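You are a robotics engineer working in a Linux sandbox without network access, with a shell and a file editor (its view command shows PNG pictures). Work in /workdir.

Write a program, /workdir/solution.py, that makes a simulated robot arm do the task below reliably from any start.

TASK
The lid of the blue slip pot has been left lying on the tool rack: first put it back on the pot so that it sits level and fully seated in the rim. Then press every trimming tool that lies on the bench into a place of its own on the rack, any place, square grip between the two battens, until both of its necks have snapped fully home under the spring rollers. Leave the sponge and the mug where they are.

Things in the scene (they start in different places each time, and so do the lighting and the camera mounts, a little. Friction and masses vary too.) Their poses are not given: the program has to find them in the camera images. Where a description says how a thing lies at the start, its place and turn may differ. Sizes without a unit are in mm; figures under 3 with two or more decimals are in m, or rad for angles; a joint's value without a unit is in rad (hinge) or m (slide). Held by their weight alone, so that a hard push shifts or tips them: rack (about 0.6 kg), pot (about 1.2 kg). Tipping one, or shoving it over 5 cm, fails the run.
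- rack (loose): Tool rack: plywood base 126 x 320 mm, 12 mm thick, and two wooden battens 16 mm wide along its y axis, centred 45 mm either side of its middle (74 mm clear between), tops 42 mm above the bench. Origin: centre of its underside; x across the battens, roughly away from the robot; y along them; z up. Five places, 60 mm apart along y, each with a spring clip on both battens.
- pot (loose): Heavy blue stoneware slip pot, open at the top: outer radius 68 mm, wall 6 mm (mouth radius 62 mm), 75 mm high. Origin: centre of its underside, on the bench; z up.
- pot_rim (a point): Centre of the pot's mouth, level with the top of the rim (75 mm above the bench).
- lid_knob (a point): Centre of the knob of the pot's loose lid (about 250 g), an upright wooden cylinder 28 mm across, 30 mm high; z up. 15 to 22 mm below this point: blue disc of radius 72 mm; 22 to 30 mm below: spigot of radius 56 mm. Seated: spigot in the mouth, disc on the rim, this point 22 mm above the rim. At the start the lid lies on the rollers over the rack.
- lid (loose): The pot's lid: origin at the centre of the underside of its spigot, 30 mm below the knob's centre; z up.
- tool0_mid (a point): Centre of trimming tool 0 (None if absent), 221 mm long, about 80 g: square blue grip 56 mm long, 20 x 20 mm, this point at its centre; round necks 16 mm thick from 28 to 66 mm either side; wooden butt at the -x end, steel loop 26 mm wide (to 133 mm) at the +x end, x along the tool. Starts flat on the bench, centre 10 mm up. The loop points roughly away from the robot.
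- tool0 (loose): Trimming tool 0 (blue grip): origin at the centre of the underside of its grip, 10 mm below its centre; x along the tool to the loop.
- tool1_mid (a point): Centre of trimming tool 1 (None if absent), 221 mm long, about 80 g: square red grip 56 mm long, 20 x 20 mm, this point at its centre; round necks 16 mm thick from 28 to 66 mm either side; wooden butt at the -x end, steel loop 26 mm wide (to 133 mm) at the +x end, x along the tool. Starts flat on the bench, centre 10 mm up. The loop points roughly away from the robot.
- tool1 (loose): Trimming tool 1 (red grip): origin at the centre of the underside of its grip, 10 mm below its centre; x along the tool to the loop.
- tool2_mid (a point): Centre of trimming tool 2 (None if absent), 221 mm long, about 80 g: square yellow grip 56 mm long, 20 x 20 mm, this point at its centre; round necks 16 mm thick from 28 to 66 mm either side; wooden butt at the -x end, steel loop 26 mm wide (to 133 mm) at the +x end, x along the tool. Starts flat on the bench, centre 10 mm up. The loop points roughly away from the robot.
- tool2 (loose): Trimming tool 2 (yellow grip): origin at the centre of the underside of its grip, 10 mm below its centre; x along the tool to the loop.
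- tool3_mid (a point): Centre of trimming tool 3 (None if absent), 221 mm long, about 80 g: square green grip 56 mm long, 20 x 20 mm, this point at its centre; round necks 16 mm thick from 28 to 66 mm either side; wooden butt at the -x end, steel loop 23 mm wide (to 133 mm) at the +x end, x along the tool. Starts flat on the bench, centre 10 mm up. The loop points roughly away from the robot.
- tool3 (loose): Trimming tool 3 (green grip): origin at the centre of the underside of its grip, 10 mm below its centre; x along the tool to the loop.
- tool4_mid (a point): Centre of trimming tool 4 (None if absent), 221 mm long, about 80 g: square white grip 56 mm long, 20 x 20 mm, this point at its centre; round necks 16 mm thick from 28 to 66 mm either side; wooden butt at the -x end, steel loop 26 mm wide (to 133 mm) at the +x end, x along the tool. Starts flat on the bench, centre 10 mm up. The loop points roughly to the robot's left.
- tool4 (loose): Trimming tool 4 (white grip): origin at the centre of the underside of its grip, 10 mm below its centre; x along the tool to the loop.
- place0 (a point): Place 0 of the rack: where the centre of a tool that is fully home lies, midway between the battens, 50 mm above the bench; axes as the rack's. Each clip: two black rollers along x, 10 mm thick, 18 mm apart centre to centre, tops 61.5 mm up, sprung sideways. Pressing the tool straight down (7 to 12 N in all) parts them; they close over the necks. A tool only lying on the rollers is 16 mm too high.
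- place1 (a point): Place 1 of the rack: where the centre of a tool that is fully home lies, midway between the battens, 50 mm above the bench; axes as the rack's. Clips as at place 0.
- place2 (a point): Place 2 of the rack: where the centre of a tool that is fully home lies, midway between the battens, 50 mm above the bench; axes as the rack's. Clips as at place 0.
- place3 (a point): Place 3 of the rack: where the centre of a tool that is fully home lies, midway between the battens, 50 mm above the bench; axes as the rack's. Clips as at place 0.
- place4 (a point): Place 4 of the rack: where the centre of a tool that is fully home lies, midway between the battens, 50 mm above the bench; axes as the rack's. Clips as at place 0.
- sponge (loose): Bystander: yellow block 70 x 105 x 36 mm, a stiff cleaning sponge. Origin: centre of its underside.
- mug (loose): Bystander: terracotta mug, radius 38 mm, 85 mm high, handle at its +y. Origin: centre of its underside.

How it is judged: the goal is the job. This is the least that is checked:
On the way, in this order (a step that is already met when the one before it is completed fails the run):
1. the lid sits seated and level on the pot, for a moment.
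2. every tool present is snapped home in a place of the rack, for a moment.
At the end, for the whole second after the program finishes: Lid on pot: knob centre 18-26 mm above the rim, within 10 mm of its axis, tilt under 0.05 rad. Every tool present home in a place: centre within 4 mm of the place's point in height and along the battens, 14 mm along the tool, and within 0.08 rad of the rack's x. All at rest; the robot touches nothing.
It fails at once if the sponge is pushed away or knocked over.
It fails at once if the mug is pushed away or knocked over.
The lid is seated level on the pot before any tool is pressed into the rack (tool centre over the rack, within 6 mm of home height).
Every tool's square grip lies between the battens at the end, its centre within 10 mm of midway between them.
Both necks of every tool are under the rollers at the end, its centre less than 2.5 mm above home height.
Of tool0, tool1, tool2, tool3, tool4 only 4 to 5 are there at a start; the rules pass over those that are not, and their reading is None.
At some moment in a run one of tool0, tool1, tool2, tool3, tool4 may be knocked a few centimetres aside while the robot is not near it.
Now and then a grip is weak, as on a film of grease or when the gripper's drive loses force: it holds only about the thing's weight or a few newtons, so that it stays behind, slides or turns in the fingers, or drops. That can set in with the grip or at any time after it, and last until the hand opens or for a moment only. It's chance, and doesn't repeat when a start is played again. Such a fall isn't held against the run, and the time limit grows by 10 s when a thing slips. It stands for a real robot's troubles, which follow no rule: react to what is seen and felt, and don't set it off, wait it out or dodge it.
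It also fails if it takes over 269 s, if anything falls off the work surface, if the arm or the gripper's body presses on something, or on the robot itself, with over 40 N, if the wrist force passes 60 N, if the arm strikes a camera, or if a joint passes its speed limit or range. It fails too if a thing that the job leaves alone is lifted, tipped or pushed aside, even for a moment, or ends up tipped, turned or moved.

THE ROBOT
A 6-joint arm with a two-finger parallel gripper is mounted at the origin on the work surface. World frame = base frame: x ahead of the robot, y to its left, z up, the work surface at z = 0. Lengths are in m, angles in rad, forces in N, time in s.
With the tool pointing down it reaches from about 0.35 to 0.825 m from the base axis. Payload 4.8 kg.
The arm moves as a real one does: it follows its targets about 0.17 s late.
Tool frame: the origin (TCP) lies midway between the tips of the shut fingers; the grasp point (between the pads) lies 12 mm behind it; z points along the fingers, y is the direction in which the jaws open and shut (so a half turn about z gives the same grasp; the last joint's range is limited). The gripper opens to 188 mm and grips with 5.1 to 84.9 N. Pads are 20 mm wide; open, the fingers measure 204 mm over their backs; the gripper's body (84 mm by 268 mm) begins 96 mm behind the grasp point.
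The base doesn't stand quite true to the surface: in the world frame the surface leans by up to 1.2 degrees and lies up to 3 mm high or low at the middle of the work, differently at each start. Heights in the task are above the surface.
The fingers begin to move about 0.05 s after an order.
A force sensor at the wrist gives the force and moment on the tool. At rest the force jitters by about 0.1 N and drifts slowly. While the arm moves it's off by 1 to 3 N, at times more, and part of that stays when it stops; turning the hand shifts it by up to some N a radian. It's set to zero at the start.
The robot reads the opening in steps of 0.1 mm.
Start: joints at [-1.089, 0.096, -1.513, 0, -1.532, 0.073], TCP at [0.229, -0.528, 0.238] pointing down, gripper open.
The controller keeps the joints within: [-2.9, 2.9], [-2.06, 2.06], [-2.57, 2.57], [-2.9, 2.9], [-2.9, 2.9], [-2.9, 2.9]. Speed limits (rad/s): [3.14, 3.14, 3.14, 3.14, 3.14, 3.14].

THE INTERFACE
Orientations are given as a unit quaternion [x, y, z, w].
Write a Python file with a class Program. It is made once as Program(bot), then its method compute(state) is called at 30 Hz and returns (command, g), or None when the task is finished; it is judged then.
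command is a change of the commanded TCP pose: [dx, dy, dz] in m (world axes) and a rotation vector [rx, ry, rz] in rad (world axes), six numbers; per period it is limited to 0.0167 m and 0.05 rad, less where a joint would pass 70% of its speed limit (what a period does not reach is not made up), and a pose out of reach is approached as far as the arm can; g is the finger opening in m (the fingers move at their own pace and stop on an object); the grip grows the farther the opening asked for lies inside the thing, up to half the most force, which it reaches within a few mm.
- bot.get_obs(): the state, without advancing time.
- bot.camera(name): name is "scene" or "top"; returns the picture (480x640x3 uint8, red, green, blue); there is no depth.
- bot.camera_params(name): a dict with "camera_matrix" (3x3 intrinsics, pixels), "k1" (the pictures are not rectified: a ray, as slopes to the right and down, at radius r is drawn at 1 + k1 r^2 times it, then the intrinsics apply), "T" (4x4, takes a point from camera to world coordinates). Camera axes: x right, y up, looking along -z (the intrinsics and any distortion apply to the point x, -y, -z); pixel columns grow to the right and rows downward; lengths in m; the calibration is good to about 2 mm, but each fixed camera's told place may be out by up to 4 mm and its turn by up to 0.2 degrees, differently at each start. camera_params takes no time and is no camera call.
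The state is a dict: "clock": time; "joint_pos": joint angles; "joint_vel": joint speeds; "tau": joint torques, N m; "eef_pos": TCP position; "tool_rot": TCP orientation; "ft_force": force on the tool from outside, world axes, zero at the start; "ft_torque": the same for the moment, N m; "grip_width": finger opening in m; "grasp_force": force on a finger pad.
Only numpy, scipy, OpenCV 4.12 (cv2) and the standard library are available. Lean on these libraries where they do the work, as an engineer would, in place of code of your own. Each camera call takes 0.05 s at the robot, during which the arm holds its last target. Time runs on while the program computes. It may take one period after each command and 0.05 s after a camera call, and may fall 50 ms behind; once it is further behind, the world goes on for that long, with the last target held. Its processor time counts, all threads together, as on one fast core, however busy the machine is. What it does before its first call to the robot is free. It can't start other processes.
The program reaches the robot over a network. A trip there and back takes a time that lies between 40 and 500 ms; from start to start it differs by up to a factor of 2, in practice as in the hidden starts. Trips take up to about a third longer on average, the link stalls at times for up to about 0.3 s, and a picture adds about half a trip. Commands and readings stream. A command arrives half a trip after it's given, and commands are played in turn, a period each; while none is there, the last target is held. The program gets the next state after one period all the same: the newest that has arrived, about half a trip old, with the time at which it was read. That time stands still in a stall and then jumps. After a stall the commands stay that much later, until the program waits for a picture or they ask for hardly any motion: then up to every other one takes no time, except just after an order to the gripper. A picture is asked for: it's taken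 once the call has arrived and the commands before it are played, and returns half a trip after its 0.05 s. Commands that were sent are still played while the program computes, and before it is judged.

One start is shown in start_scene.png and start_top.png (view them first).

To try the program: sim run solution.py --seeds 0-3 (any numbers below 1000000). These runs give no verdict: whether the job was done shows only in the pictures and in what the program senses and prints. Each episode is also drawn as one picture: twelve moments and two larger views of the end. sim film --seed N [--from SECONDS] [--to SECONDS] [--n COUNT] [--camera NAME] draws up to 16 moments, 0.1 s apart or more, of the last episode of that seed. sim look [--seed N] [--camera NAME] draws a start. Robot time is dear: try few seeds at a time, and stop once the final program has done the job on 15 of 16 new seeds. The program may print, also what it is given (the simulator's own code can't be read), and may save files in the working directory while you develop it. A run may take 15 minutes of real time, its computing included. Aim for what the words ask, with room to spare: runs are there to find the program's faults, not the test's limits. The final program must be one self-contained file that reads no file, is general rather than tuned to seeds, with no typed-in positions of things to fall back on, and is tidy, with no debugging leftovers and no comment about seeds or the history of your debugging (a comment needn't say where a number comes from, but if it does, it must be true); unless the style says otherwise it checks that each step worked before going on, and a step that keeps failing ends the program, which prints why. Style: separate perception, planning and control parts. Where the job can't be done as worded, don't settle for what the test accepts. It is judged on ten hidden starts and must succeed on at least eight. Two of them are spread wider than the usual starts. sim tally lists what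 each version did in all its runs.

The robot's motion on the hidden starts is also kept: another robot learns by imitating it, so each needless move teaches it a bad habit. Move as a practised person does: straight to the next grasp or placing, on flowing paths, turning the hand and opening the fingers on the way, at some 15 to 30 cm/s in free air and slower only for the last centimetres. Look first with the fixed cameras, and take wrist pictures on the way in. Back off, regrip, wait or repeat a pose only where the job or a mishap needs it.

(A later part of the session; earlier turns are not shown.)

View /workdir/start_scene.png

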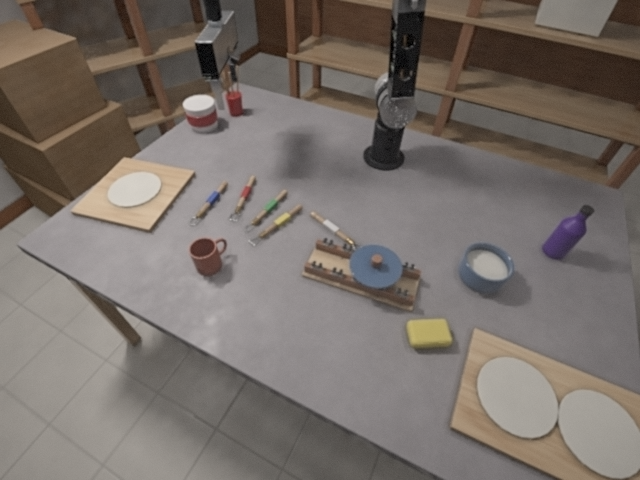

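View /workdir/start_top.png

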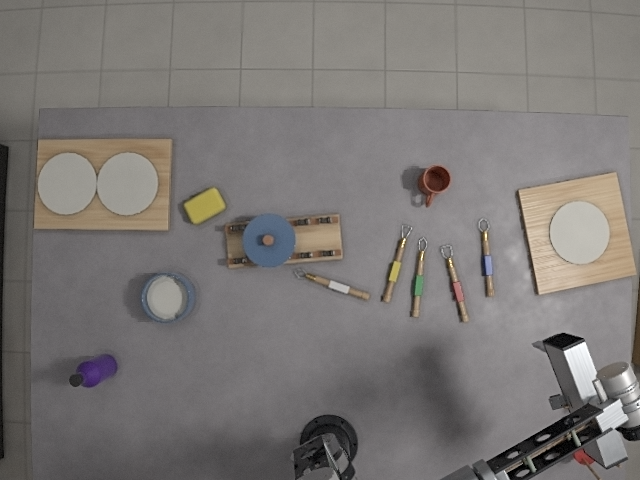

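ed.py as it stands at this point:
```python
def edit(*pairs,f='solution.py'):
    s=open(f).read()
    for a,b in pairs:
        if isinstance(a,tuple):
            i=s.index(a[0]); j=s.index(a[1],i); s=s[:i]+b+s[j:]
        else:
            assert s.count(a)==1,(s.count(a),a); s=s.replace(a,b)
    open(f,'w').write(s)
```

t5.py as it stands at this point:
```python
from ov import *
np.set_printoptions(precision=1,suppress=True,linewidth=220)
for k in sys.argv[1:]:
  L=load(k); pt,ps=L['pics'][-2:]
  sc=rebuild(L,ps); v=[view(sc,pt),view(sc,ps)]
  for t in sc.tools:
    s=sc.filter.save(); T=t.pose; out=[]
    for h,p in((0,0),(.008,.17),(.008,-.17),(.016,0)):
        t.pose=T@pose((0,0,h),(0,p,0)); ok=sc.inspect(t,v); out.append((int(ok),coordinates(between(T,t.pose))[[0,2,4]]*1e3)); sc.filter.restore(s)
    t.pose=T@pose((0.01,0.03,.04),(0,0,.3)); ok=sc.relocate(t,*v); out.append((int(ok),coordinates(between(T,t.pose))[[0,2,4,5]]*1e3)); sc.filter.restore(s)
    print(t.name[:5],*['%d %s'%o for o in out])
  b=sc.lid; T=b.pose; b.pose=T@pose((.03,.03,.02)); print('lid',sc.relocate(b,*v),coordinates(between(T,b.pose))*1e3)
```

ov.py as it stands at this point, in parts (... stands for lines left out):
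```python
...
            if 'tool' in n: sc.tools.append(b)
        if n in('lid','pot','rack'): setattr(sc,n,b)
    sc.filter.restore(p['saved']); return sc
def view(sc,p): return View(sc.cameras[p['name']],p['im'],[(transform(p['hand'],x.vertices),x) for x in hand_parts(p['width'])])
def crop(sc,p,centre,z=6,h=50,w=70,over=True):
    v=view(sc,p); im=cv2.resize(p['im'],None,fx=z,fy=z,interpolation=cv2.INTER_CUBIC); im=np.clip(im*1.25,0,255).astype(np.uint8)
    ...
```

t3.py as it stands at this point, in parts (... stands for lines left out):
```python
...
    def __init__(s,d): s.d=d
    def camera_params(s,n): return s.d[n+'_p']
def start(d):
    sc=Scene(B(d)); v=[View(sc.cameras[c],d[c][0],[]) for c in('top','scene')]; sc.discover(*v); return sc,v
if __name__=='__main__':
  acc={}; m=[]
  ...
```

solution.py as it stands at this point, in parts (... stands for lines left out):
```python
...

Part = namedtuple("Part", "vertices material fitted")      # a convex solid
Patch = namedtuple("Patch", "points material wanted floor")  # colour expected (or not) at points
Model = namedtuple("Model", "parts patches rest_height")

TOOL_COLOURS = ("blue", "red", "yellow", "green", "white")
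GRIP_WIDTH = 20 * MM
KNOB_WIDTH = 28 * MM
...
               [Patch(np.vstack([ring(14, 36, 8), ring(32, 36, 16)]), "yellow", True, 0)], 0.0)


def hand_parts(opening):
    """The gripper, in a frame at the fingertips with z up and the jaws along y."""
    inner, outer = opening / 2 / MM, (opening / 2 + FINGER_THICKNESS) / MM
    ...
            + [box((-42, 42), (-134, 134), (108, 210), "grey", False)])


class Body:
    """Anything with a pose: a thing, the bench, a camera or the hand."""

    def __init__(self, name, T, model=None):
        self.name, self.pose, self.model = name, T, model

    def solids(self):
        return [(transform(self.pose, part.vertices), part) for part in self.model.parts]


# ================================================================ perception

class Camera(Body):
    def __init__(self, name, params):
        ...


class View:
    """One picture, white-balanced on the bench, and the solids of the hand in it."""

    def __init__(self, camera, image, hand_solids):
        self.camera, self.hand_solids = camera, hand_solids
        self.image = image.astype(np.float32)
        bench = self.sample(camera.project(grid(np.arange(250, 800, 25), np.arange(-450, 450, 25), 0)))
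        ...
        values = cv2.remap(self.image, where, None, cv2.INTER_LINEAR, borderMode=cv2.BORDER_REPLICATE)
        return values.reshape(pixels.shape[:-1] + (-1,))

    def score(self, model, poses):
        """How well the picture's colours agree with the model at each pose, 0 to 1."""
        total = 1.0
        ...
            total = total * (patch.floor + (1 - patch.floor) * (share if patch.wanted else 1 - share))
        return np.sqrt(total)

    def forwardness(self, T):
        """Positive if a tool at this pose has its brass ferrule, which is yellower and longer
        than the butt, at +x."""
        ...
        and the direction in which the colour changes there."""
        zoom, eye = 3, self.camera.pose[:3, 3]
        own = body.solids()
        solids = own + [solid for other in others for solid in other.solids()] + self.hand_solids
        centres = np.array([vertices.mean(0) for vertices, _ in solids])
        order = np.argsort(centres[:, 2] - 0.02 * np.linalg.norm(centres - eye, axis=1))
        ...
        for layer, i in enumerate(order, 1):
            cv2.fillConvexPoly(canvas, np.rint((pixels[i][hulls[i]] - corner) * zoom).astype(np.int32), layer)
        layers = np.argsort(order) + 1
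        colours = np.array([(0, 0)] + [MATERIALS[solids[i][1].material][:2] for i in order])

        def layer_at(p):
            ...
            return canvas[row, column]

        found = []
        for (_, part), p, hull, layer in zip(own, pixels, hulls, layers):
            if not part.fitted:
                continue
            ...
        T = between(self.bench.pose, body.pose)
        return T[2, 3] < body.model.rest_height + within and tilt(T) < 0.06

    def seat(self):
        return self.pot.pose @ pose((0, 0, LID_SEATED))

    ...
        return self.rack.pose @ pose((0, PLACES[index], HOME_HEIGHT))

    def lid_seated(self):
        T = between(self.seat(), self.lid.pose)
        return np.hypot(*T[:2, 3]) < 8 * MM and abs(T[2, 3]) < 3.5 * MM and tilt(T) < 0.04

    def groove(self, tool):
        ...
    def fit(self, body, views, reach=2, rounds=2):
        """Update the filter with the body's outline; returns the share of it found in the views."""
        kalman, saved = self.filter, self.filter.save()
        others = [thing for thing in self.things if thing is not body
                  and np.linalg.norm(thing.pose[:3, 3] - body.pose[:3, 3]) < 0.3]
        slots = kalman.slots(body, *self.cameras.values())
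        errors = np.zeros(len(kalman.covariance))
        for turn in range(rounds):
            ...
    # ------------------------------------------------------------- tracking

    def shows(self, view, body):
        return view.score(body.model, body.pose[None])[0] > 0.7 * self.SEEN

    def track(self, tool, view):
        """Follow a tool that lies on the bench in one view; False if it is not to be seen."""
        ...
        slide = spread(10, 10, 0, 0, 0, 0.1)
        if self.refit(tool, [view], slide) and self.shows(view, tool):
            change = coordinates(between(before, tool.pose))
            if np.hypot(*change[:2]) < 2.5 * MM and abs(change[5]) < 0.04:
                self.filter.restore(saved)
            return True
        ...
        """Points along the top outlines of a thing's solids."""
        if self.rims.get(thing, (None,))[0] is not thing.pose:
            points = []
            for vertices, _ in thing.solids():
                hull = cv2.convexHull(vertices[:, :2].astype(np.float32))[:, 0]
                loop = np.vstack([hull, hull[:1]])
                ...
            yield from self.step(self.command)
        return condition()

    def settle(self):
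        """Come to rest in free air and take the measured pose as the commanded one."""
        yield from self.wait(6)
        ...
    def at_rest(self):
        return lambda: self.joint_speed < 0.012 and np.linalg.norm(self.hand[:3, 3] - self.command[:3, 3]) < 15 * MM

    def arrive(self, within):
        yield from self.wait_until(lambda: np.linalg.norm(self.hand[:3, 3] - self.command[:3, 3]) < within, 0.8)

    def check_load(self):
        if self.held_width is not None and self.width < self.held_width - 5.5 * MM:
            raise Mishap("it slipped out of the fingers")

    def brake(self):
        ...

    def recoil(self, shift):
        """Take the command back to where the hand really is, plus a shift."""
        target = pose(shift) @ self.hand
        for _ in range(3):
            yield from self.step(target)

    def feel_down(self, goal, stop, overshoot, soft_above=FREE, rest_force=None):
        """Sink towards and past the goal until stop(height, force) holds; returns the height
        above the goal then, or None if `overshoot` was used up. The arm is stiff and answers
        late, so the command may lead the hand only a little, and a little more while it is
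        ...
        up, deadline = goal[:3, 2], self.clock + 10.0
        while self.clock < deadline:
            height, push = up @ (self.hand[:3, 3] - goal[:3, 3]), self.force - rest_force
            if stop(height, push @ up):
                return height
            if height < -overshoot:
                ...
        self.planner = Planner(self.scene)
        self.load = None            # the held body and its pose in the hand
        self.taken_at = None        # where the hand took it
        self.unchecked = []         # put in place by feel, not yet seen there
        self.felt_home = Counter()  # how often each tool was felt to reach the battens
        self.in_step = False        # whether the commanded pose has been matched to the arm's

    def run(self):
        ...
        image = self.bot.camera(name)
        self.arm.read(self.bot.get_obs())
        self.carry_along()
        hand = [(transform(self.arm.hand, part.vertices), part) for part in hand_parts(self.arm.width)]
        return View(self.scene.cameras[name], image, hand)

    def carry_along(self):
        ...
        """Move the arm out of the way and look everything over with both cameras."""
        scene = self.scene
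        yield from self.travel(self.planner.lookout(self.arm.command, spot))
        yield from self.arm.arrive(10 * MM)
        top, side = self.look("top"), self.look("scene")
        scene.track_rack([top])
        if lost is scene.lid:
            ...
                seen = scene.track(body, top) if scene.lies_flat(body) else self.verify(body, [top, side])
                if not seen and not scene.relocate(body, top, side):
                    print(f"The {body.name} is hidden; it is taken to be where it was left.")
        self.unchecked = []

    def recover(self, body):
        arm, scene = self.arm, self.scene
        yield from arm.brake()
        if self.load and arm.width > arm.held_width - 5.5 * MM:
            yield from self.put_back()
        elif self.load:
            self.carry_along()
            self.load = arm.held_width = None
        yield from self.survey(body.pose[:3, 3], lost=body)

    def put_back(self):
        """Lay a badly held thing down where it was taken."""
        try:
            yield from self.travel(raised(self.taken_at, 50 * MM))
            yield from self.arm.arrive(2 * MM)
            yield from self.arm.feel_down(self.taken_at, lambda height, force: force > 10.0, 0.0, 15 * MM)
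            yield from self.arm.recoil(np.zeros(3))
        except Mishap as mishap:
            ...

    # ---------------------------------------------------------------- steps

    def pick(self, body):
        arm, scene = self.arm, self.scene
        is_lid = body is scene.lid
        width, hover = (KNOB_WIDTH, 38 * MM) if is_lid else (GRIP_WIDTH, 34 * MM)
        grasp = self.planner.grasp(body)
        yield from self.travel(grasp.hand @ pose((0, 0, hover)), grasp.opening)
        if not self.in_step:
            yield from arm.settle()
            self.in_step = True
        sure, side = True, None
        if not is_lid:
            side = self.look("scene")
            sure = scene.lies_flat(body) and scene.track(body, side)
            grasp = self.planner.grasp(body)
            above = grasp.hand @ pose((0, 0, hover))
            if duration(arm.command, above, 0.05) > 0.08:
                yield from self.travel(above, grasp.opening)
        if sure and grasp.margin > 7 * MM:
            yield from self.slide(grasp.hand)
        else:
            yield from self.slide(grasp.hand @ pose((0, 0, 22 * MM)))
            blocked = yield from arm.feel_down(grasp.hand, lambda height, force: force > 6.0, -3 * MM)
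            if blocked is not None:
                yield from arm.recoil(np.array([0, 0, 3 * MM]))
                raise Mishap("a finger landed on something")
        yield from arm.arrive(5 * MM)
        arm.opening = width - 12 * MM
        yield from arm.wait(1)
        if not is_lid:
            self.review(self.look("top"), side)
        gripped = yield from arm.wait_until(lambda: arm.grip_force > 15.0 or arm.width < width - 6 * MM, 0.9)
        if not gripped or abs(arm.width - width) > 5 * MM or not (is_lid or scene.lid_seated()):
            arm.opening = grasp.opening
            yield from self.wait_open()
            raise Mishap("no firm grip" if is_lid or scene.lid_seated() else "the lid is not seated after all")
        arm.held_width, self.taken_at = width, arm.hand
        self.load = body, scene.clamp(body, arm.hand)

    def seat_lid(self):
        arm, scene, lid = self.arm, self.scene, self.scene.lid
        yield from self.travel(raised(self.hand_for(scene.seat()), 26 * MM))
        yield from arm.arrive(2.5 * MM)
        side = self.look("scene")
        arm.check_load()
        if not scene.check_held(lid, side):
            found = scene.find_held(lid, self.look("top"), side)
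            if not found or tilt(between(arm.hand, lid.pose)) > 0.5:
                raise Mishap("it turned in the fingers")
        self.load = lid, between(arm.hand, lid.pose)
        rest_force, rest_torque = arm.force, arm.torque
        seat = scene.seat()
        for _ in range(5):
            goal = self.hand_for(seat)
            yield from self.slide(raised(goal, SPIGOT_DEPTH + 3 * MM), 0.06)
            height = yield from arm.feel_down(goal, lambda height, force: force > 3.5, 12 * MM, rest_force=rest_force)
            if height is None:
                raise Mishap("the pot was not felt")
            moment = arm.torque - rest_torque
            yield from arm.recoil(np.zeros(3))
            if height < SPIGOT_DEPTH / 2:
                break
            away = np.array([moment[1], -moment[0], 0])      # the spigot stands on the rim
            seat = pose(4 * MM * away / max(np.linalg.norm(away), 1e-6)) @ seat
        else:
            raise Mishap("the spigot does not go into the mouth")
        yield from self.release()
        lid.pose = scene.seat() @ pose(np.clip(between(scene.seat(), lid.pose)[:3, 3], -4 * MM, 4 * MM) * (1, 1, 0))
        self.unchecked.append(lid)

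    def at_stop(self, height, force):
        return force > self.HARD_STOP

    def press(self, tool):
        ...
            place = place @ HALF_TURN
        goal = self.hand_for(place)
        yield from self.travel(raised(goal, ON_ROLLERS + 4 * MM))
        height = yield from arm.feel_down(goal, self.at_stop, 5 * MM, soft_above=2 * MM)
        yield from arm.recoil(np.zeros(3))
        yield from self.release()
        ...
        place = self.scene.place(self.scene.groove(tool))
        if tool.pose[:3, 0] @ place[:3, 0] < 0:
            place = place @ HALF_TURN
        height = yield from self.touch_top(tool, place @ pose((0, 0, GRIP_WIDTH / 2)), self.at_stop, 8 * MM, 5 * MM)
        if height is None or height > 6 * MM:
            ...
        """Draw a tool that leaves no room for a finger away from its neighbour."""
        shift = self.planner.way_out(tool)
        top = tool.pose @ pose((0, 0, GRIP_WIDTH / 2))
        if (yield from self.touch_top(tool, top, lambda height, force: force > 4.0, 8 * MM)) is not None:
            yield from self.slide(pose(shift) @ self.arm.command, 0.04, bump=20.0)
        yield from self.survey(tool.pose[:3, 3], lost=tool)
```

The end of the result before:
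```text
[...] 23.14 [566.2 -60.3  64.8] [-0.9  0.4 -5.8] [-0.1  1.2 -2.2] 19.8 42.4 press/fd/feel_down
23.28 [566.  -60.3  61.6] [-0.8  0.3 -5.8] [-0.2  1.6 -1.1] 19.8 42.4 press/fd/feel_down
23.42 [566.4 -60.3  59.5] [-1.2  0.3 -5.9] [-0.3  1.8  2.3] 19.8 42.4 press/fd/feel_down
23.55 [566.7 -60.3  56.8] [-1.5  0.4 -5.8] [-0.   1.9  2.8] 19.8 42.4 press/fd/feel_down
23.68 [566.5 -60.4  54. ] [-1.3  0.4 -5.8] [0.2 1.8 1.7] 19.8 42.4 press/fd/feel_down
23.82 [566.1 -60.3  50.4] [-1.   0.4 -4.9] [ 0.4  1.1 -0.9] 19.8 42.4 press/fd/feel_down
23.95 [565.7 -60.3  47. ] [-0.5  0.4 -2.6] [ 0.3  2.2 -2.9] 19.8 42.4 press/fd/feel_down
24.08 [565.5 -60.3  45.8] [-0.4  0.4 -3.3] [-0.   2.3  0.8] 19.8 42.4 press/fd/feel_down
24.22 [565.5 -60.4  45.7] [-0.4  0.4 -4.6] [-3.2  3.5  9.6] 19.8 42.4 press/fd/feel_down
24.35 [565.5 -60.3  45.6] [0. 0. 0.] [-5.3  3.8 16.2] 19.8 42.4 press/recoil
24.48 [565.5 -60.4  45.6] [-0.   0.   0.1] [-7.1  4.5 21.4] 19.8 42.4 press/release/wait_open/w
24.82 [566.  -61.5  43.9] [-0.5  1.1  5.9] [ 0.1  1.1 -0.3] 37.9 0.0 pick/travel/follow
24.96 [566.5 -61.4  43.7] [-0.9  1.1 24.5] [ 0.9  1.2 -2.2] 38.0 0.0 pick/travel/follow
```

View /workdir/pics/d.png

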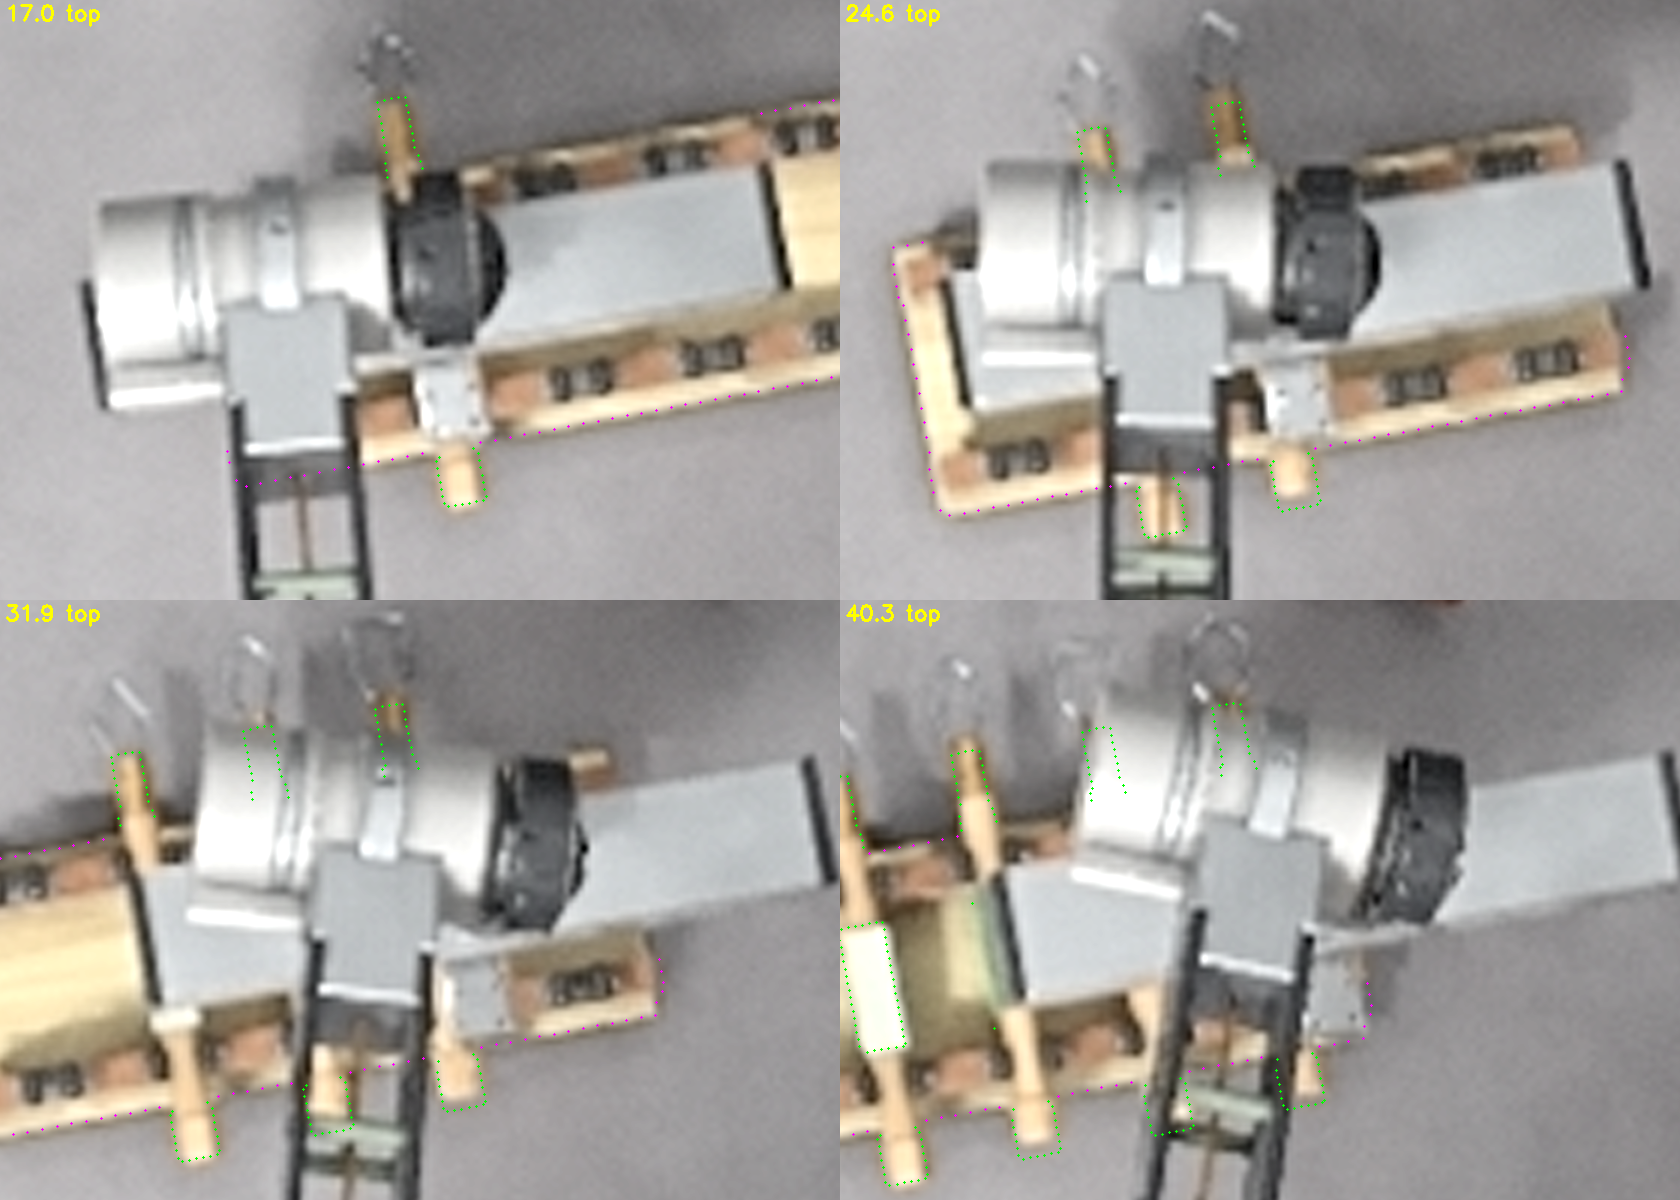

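```bash
cd /workdir; python3 - <<'E'
from ed import edit
edit(
(('''    def solids(self):''','''# ====='''),'''    def solids(self):
        return [Solid(transform(self.pose, part.vertices), part, self.pose[2, 3] + part.vertices[:, 2].mean())
                for part in self.model.parts]


'''),
('''Model = namedtuple("Model", "parts patches rest_height")
''','''Model = namedtuple("Model", "parts patches rest_height")
Solid = namedtuple("Solid", "vertices part level")         # a part in the world
'''),
(('''def hand_parts(''','''class Body'''),'''def hand_model(opening):
    """The gripper, in a frame at the fingertips with z up and the jaws along y."""
    inner, outer = opening / 2 / MM, (opening / 2 + FINGER_THICKNESS) / MM
    fingers = [box((-11, 11), (side * inner, side * outer), (0, 108), "grey", False) for side in (-1, 1)]
    return Model(fingers + [box((-42, 42), (-134, 134), (108, 210), "grey", False)], [], 0.0)


'''),
('''and the solids of the hand in it."""

    def __init__(self, camera, image, hand_solids):
        self.camera, self.hand_solids = camera, hand_solids''','''and where the hand was in it."""

    def __init__(self, camera, image, hand):
        self.camera, self.hand = camera, hand'''),
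(('''        solids = own + [solid''','''        hulls = ['''),'''        solids = own + [solid for other in others + [self.hand] for solid in other.solids()]
        order = np.argsort([solid.level - 0.1 * np.linalg.norm(solid.vertices.mean(0) - eye) for solid in solids])
        pixels = [self.camera.project(solid.vertices) for solid in solids]
'''),
("solids[i][1].material","solids[i].part.material"),
("for (_, part), p, hull, layer in zip(own, pixels,","for part, p, hull, layer in zip(body.model.parts, pixels,"),
("for vertices, _ in thing.solids():","for vertices, _, _ in thing.solids():"),
('''        hand = [(transform(self.arm.hand, part.vertices), part) for part in hand_parts(self.arm.width)]
        return View(self.scene.cameras[name], image, hand)''','''        return View(self.scene.cameras[name], image, Body("hand", self.arm.hand, hand_model(self.arm.width)))'''),
('''        T = between(self.seat(), self.lid.pose)
        return np.hypot(*T[:2, 3]) < 8 * MM and abs(T[2, 3]) < 3.5 * MM and tilt(T) < 0.04''',
'''        """A spigot that stands on the rim lifts that side by its whole depth."""
        T = between(self.seat(), self.lid.pose)
        return np.hypot(*T[:2, 3]) < 9 * MM and abs(T[2, 3]) + 59 * MM * tilt(T) < 0.65 * SPIGOT_DEPTH'''),
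('''        return view.score(body.model, body.pose[None])[0] > 0.7 * self.SEEN
''','''        return view.share(body.model.patches[0], body.pose[None])[0] > 0.12

    def hidden(self, view, body):
        """Whether known things cover most of the body's outline."""
        return len(view.outline(body, self.neighbours(body))[0]) < 3 * Sighting.LEAST_SIZE
'''),
(('''    def score(self, model''','''    def forwardness'''),'''    def share(self, patch, poses):
        colours = self.sample(self.camera.project(transform(poses, patch.points)))
        return likeness(colours, patch.material).mean(-1)

    def score(self, model, poses):
        """How well the picture's colours agree with the model at each pose, 0 to 1."""
        total = 1.0
        for patch in model.patches:
            share = self.share(patch, poses)
            total = total * (patch.floor + (1 - patch.floor) * (share if patch.wanted else 1 - share))
        return np.sqrt(total)

'''),
('''        others = [thing for thing in self.things if thing is not body
                  and np.linalg.norm(thing.pose[:3, 3] - body.pose[:3, 3]) < 0.3]
''','''        others = self.neighbours(body)
'''),
('''    def seat(self):''','''    def neighbours(self, body):
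        return [thing for thing in self.things
                if thing is not body and np.linalg.norm(thing.pose[:3, 3] - body.pose[:3, 3]) < 0.3]

    def seat(self):'''),
("if np.hypot(*change[:2]) < 2.5 * MM and abs(change[5]) < 0.04:","if np.all(np.abs(change) < spread(3.5, 2.5, FREE, FREE, FREE, 0.04)):"),
(('''    def settle(self):''','''    def arrive('''),'''    def miss(self):
        return np.linalg.norm(self.hand[:3, 3] - self.command[:3, 3])

    def settle(self):
        """Come to rest in free air and take the measured pose as the commanded one."""
        yield from self.wait(6)
        yield from self.arrive(15 * MM)
        if (yield from self.wait_until(lambda: self.joint_speed < 0.012, 1.5)):
            self.command = self.hand

'''),
("lambda: np.linalg.norm(self.hand[:3, 3] - self.command[:3, 3]) < within, 0.8","lambda: self.miss() < within, 0.8"),
('''        target = pose(shift) @ self.hand
        for _ in range(3):
            yield from self.step(target)
''','''        target = pose(shift) @ self.hand
        while not np.allclose(self.command, target, atol=1e-5):
            yield from self.step(target)
        yield from self.wait(2)
'''),
('''    def check_load(self):
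        if self.held_width is not None and self.width < self.held_width - 5.5 * MM:
''','''    def has_lost_load(self):
        return self.held_width is not None and self.width < self.held_width - 5.5 * MM

    def check_load(self):
        if self.has_lost_load():
'''),
('''        yield from self.arm.arrive(10 * MM)
''','''        yield from self.arm.arrive(10 * MM) if lost is None else self.arm.settle()
'''),
(('''    def recover(''','''    def put_back('''),'''    def recover(self, body):
        arm = self.arm
        yield from arm.brake()
        if arm.has_lost_load():
            self.carry_along()
            lay_at = self.taken_at @ self.load[1]
            self.load = arm.held_width = None
            if np.linalg.norm(lay_at[:2, 3] - body.pose[:2, 3]) < 40 * MM:
                body.pose = lay_at
                if body is not self.scene.lid and self.scene.lies_flat(body):
                    return      # it stayed behind, and the next approach looks at it anyway
        elif self.load:
            yield from self.put_back()
        yield from self.survey(body.pose[:3, 3], lost=body)

'''),
('''        self.unchecked = []

''','''        self.unchecked, self.just_surveyed = [], True

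'''),
('''        self.in_step = False ''','''        self.just_surveyed = False
        self.in_step = False '''),
(('''    def pick(self''','''    def seat_lid('''),'''    def pick(self, body):
        arm, scene = self.arm, self.scene
        is_lid = body is scene.lid
        hover = pose((0, 0, (38 if is_lid else 34) * MM))
        grasp = self.planner.grasp(body)
        yield from self.travel(grasp.hand @ hover, grasp.opening)
        if not self.in_step:
            yield from arm.settle()
            self.in_step = True
        surveyed, self.just_surveyed = self.just_surveyed, False
        sure, side = not surveyed, None
        if not is_lid:
            side = self.look("scene")
            sure = scene.lies_flat(body) and scene.track(body, side)
            if not (sure or surveyed or scene.hidden(side, body)):
                raise Mishap("it is not where it was")
            grasp = self.planner.grasp(body)
            if duration(arm.command, grasp.hand @ hover, 0.05) > 0.1:
                yield from self.travel(grasp.hand @ hover, grasp.opening)
        yield from self.lower_around(grasp, sure)
        width = KNOB_WIDTH if is_lid else GRIP_WIDTH
        arm.opening = width - 12 * MM
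        yield from arm.wait(1)
        if not is_lid:
            self.review(self.look("top"), side)
        try:
            if not (is_lid or scene.lid_seated()):
                raise Mishap("it must wait, the lid is not seated after all")
            yield from self.grip_firmly(width)
        except Mishap:
            arm.opening = grasp.opening
            yield from self.wait_open()
            raise
        arm.held_width, self.taken_at = width, arm.hand
        self.load = body, scene.clamp(body, arm.hand)

    def lower_around(self, grasp, sure):
        """Lower the open fingers on either side of a thing; by feel if it may be in their way."""
        arm = self.arm
        if sure and grasp.margin > 7 * MM:
            yield from self.slide(grasp.hand)
        else:
            yield from self.slide(grasp.hand @ pose((0, 0, 24 * MM)))
            if (yield from arm.feel_down(grasp.hand, lambda force: force > 6.0, -3 * MM)) is not None:
                yield from arm.recoil(np.array([0, 0, 3 * MM]))
                raise Mishap("a finger landed on something")
        yield from arm.arrive(5 * MM)

    def grip_firmly(self, width):
        """Check the closing fingers, and take hold afresh if they press only weakly."""
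        arm, squeeze = self.arm, self.arm.opening
        for _ in range(3):
            yield from arm.wait_until(lambda: arm.width < width + 2 * MM, 1.2)
            yield from arm.wait_until(lambda: arm.grip_force > 15.0 or arm.width < width - 5 * MM, 0.3)
            if abs(arm.width - width) > 5 * MM:
                raise Mishap("the fingers did not close on it")
            if arm.grip_force > 15.0:
                return
            print(f"{arm.clock:.1f} s: the grip is weak, taking hold again")
            arm.opening = width + 12 * MM
            yield from self.wait_open()
            arm.opening = squeeze
        raise Mishap("no firm grip")

'''),
("lambda height, force: force > 10.0","lambda force: force > 10.0"),
("lambda height, force: force > 3.5","lambda force: force > 3.5"),
("lambda height, force: force > 4.0","lambda force: force > 4.0"),
("def at_stop(self, height, force)","def at_stop(self, force)"),
("if stop(height, push @ up)","if stop(push @ up)"),
)
s=open('solution.py').read()
import re
s=re.sub(r"lambda force: force > ([\d.]+)",r"\1",s).replace("self.at_stop","self.HARD_STOP").replace("if stop(push @ up)","if push @ up > stop")
s=s.replace('''    def at_stop(self, force):
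        return force > self.HARD_STOP

''','').replace("until stop(height, force) holds","until the force `stop` is felt")
open('solution.py','w').write(s)
edit(("[(transform(p['hand'],x.vertices),x) for x in hand_parts(p['width'])]","Body('hand',p['hand'],hand_model(p['width']))"),f='ov.py')
edit(("d[c][0],[])","d[c][0],Body('h',pose((.23,-.53,.24)),hand_model(.18)))"),f='t3.py')
E
cat > t8.py <<'E'
from ov import *
np.set_printoptions(precision=1,suppress=True,linewidth=220)
for k in sys.argv[1:]:
  L=load(k)
  for p in L['pics'][3:-2]:
    if p['name']!='scene': continue
    sc=rebuild(L,p); v=view(sc,p); t=min(sc.tools,key=lambda t:np.linalg.norm(t.pose[:2,3]-p['hand'][:2,3]))
    if not sc.lies_flat(t): continue
    T=t.pose; s=sc.filter.save(); sc.filter.loosen(t,spread(10,10,0,0,0,.1)); sup=sc.fit(t,[v]); r=coordinates(between(T,t.pose))[[0,1,5]]*1e3; sc.filter.restore(s)
    out=[]
    for d in((.005,0,0),(0,.006,0),(.015,0,0),(-.03,.005,.1),(.01,.035,.2),(-.01,-.04,-.3)):
        t.pose=T@flat_pose(d[0],d[1],0,d[2]); ok=sc.track(t,v); out.append('%d%s'%(ok,coordinates(between(T,t.pose))[[0,1]]*1e3)); sc.filter.restore(s)
    print(t.name[:5],'%.2f'%sup,r,len(v.outline(t,sc.neighbours(t))[0]),'%.2f'%v.share(t.model.patches[0],T[None])[0],*out)
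E
python3 t5.py 45333 06117 91954 96302 90947; python3 t8.py 45333 06117 91954 96302 90947
```

```text
blue  1 [ -0.    0.2 -24.2] 1 [ -0.1   0.6 -14.2] 1 [  0.3   1.4 -26.6] 1 [  0.2   1.6 -20.6] 1 [  0.1   0.8 -21.  -10.3]
red t 1 [  0.7   0.3 -34.6] 1 [  0.9   0.2 -29.1] 1 [  0.8   0.5 -39.4] 1 [  0.8   0.7 -32.5] 1 [  0.7   0.4 -30.4  -9.4]
yello 1 [  0.6   0.8 -26.8] 1 [  0.4   0.5 -25.3] 1 [  0.8   1.2 -21.8] 1 [  0.6   0.3 -17.2] 1 [  0.5   0.  -17.5 -14.7]
green 1 [  0.5   0.  -19.6] 1 [  0.5  -0.  -15.7] 1 [  0.5   0.4 -25.9] 1 [  0.6   0.7 -24.3] 1 [  0.3   0.2 -19.1 -12.2]
lid True [-0.4  0.5 -1.1  5.5  5.2 26.5]
blue  1 [-0.4 -0.1 -5.2] 1 [-0.6  0.1 -5.7] 1 [ -0.3   1.  -16.2] 1 [-0.4  0.8 -7.2] 1 [ -0.6   0.6  -5.2 -12.8]
yello 1 [ 2.7  0.7 -3.4] 1 [ 2.8  1.  -1.3] 1 [ 2.8  1.  -7.8] 1 [ 2.9  1.  -0. ] 1 [ 2.5  0.9 -3.1 -7. ]
green 1 [ 1.8 -0.1  1.8] 1 [ 1.9 -0.2 10.9] 1 [ 1.9  0.1 -3.5] 1 [1.9 0.2 3.6] 1 [  1.5   0.2   4.6 -14.6]
white 1 [ -2.1  -0.4 -20.1] 1 [ -2.3  -0.1 -19. ] 1 [ -2.    0.9 -27.5] 1 [ -2.    1.8 -20.4] 1 [ -2.5   0.1 -22.9  -4.3]
lid True [ 0.9  0.7 -0.1 -2.  -6.2 19.3]
blue  1 [  4.4  -0.8 -15. ] 1 [ 4.4 -0.4 -7.9] 1 [  4.7  -0.8 -22.4] 1 [  4.5  -0.2 -18.6] 1 [ 4.4 -0.7 -8.5  5.2]
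red t 1 [ 5.1 -2.1 -7.8] 1 [ 4.9 -2.  -2.8] 1 [  5.5  -1.1 -17.3] 1 [ 5.2 -1.7 -9.6] 1 [ 5.2 -2.1 -3.1 -2.7]
green 1 [ 5.9 -1.2 -7.1] 1 [ 6.  -1.5  2.3] 1 [  6.1  -1.3 -10.8] 1 [ 6.  -1.3 -3.3] 1 [ 6.2 -1.3 -7.4 -4.3]
white 1 [ -1.3  -0.4 -34.2] 1 [ -1.4  -0.2 -37.3] 1 [ -1.1   0.1 -46.7] 1 [ -1.3  -0.2 -38.3] 1 [ -1.5  -0.7 -36.   -0. ]
lid True [-0.1  0.2 -0.8 15.  19.5 16.8]
blue  1 [  0.3   2.3 -29. ] 1 [  0.4   1.6 -13.6] 1 [  0.3   2.5 -35.1] 1 [  0.3   2.7 -32.1] 1 [  0.2   2.2 -24.3  -4.2]
red t 1 [ 0.6  0.6 -4.2] 1 [ 0.6  0.8 -2. ] 1 [ 0.8  0.7 -4.4] 1 [ 0.7  1.1 -8.8] 1 [ 0.7  0.7  0.9 -4.2]
yello 1 [-1.5  0.5  4. ] 1 [-1.4  0.8  8.4] 1 [ -1.3   2.8 -15.6] 1 [-1.3  2.   7.8] 1 [ -1.4   1.7   8.1 -10.9]
green 1 [  0.    0.9 -27.3] 1 [  0.2   1.2 -21.8] 1 [  0.1   2.  -32.3] 1 [  0.    1.2 -22.9] 1 [ -0.1   0.8 -16.9  -7.2]
lid True [  0.5   0.1   1.3   8.5  20.3 -24.1]
blue  1 [  1.8   0.6 -27.2] 1 [  1.9   0.8 -29.2] 1 [  1.9   1.  -35.2] 1 [  1.8   0.8 -21.2] 1 [  1.9   0.7 -32.3   1.8]
red t 1 [  1.3   0.4 -26.3] 1 [ 1.4  0.5 -2.5] 1 [  1.3   1.  -39.2] 1 [  1.5   1.6 -30.8] 1 [  1.3   0.9 -31.4   5.5]
yello 1 [ -0.4  -1.  -17.3] 1 [-0.6 -0.4  6.4] 1 [ -0.2  -0.2 -24.8] 1 [ -0.5   0.4 -12.4] 1 [ -0.6  -0.9 -16.1   7.5]
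green 1 [ 1.   0.1 -9.1] 1 [ 1.1  0.2 -3.3] 1 [  1.2   0.9 -15.3] 1 [  1.2   0.8 -13. ] 1 [ 0.8 -0.4 -4.7 -0.8]
white 1 [  0.3  -0.2 -18.8] 1 [ -0.   -0.2 -12.8] 1 [  0.6   0.2 -26.8] 1 [  0.4   0.6 -24.2] 1 [  0.2  -0.  -21.2  -3.1]
lid True [-0.2 -0.4  0.6  4.3 18.6 28.8]
blue  0.90 [ 0.1 -0.1  0.9] 58 0.80 1[ 0.4 -0.2] 1[ 0.4 -0.1] 1[ 0.6 -0.1] 1[ 0.4 -0.2] 1[ 0.  -0.1] 1[ 0.2 -0.2]
yello 0.78 [-0.1  0.1 -0.2] 58 0.93 1[0.1 0.1] 1[0.1 0.1] 1[0.3 0.1] 1[0.1 0. ] 1[0. 0.] 1[0.  0.1]
green 0.72 [ -0.5   0.1 -14.8] 67 0.76 1[0.2 0.1] 1[-0.6  0.2] 1[-0.8  0.2] 1[-0.6  0.2] 1[-0.8  0.1] 1[-1.2  0.2]
red t 0.69 [ 0.3 -0.2  0. ] 64 0.84 1[ 0.2 -0.1] 1[-0.6 -0.2] 1[-0.7 -0.1] 1[-1.3 -0.3] 1[-0.8 -0.2] 1[ 0.2 -0.3]
white 0.61 [ 0.5  0.5 14.4] 58 0.74 1[0.6 0.5] 1[0.6 1. ] 1[0.9 0.8] 1[-27.4   7.1] 0[10. 35.] 0[-10. -40.]
blue  0.93 [-0.5 -0.4  3.6] 81 0.77 1[-0.3 -0.5] 1[-0.2 -0.5] 1[ 0.1 -0.4] 1[-0.3 -0.4] 1[1.2 5.8] 1[-0.3 -0.5]
green 0.71 [-0.1  0.4 -3.9] 63 0.66 1[-0.1  0.8] 1[0.4 0.7] 1[-0.5  0.7] 1[0.  0.7] 1[0.3 0.7] 1[0.2 0.7]
yello 0.95 [ 2.1  0.4 -5. ] 56 0.91 1[5. 0.] 1[2.4 0.4] 1[2.4 0.3] 1[-4.2  1.5] 1[-0.3  0.3] 1[0.6 0.4]
white 0.56 [-0.2 -0.  16.8] 64 0.72 1[-0.1 -0.6] 1[ 0.4 -0.5] 1[ 0.6 -0.4] 1[-24.6   5.2] 0[10. 35.] 0[-10. -40.]
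green 0.82 [  0.    0.6 -10.8] 64 0.66 1[0.4 0.7] 1[0.4 0.9] 1[0.6 0.8] 1[-16.2  -0.2] 1[0.2 0.7] 1[0.2 0.6]
red t 0.87 [ 0.1 -0.3 -4.4] 65 0.82 1[ 0.3 -0.5] 1[ 0.1 -0.3] 1[ 0.7 -0.2] 1[-0.  -0.2] 1[-0.1 -0.3] 1[-0.  -0.3]
blue  0.84 [ 0.  -0.7  9.9] 83 0.82 1[ 0.5 -0.6] 1[ 0.4 -0.6] 1[ 1.  -0.4] 1[ 0.  -0.8] 1[-0.2  1.2] 1[-0.  -0.7]
yello 0.81 [ 2.7  0.8 -0. ] 58 0.87 1[5. 0.] 1[2.7 0.9] 1[3.6 0.9] 1[3.1 0.8] 1[2.6 0.8] 1[4.4 0.8]
green 0.87 [-0.5  0.6 -5.4] 62 0.80 1[-0.1  0.7] 1[-0.3  0.7] 1[0.4 0.6] 1[-17.3   1.6] 1[-0.5  0.7] 1[0.  0.7]
red t 0.71 [-0.5  0.4  0.1] 60 0.85 1[-0.   0.5] 1[0.4 0.5] 1[1.5 0.4] 1[-1.   0.4] 1[-1.1  0.3] 1[-0.9  0.4]
blue  0.87 [-0.8 -0.5  4.8] 76 0.73 1[-0.5 -0.5] 1[-0.5 -0.4] 1[-0.3 -0.2] 1[-11.7   0.5] 1[1.2 6.3] 1[-1.1 -0.3]
blue  0.83 [-0.5 -0.4  5.5] 77 0.78 1[-0.4 -0.3] 1[-0.3 -0.3] 1[ 0.1 -0.3] 1[-0.5 -0.4] 1[-0.6 -0.4] 1[-0.6 -0.3]
white 0.81 [ 1.3  0.3 12.5] 53 1.00 1[1.2 0.4] 1[0.7 1. ] 1[0.8 1.3] 1[1.1 1.4] 1[0.8 1.1] 1[0.8 0.8]
blue  0.86 [ 2.  -0.2 20.9] 51 0.80 1[ 5. -0.] 1[2.2 0. ] 1[ 3.4 -0.3] 0[-30.   5.] 0[10. 35.] 0[-10. -40.]
yello 0.91 [-1.8 -0.2  0.8] 53 0.87 1[-1.3 -0.1] 1[-1.5 -0. ] 1[-0.7  0.2] 1[-18.4  -3.2] 1[-1.7 -0.1] 1[-1.3 -0.2]
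green 0.80 [ 1.3 -0.1  1.9] 61 0.80 1[ 1.2 -0.1] 1[1.5 0. ] 1[1.3 0. ] 1[-13.6   0.4] 1[ 1.4 -0.1] 1[ 1.2 -0.1]
red t 0.77 [-0.4 -0.  -3. ] 63 0.87 1[-0.1  0. ] 1[-0.3  0.1] 1[0.4 0.1] 1[-16.4   0.3] 1[-1.6 -0. ] 1[-0.6 -0. ]
```

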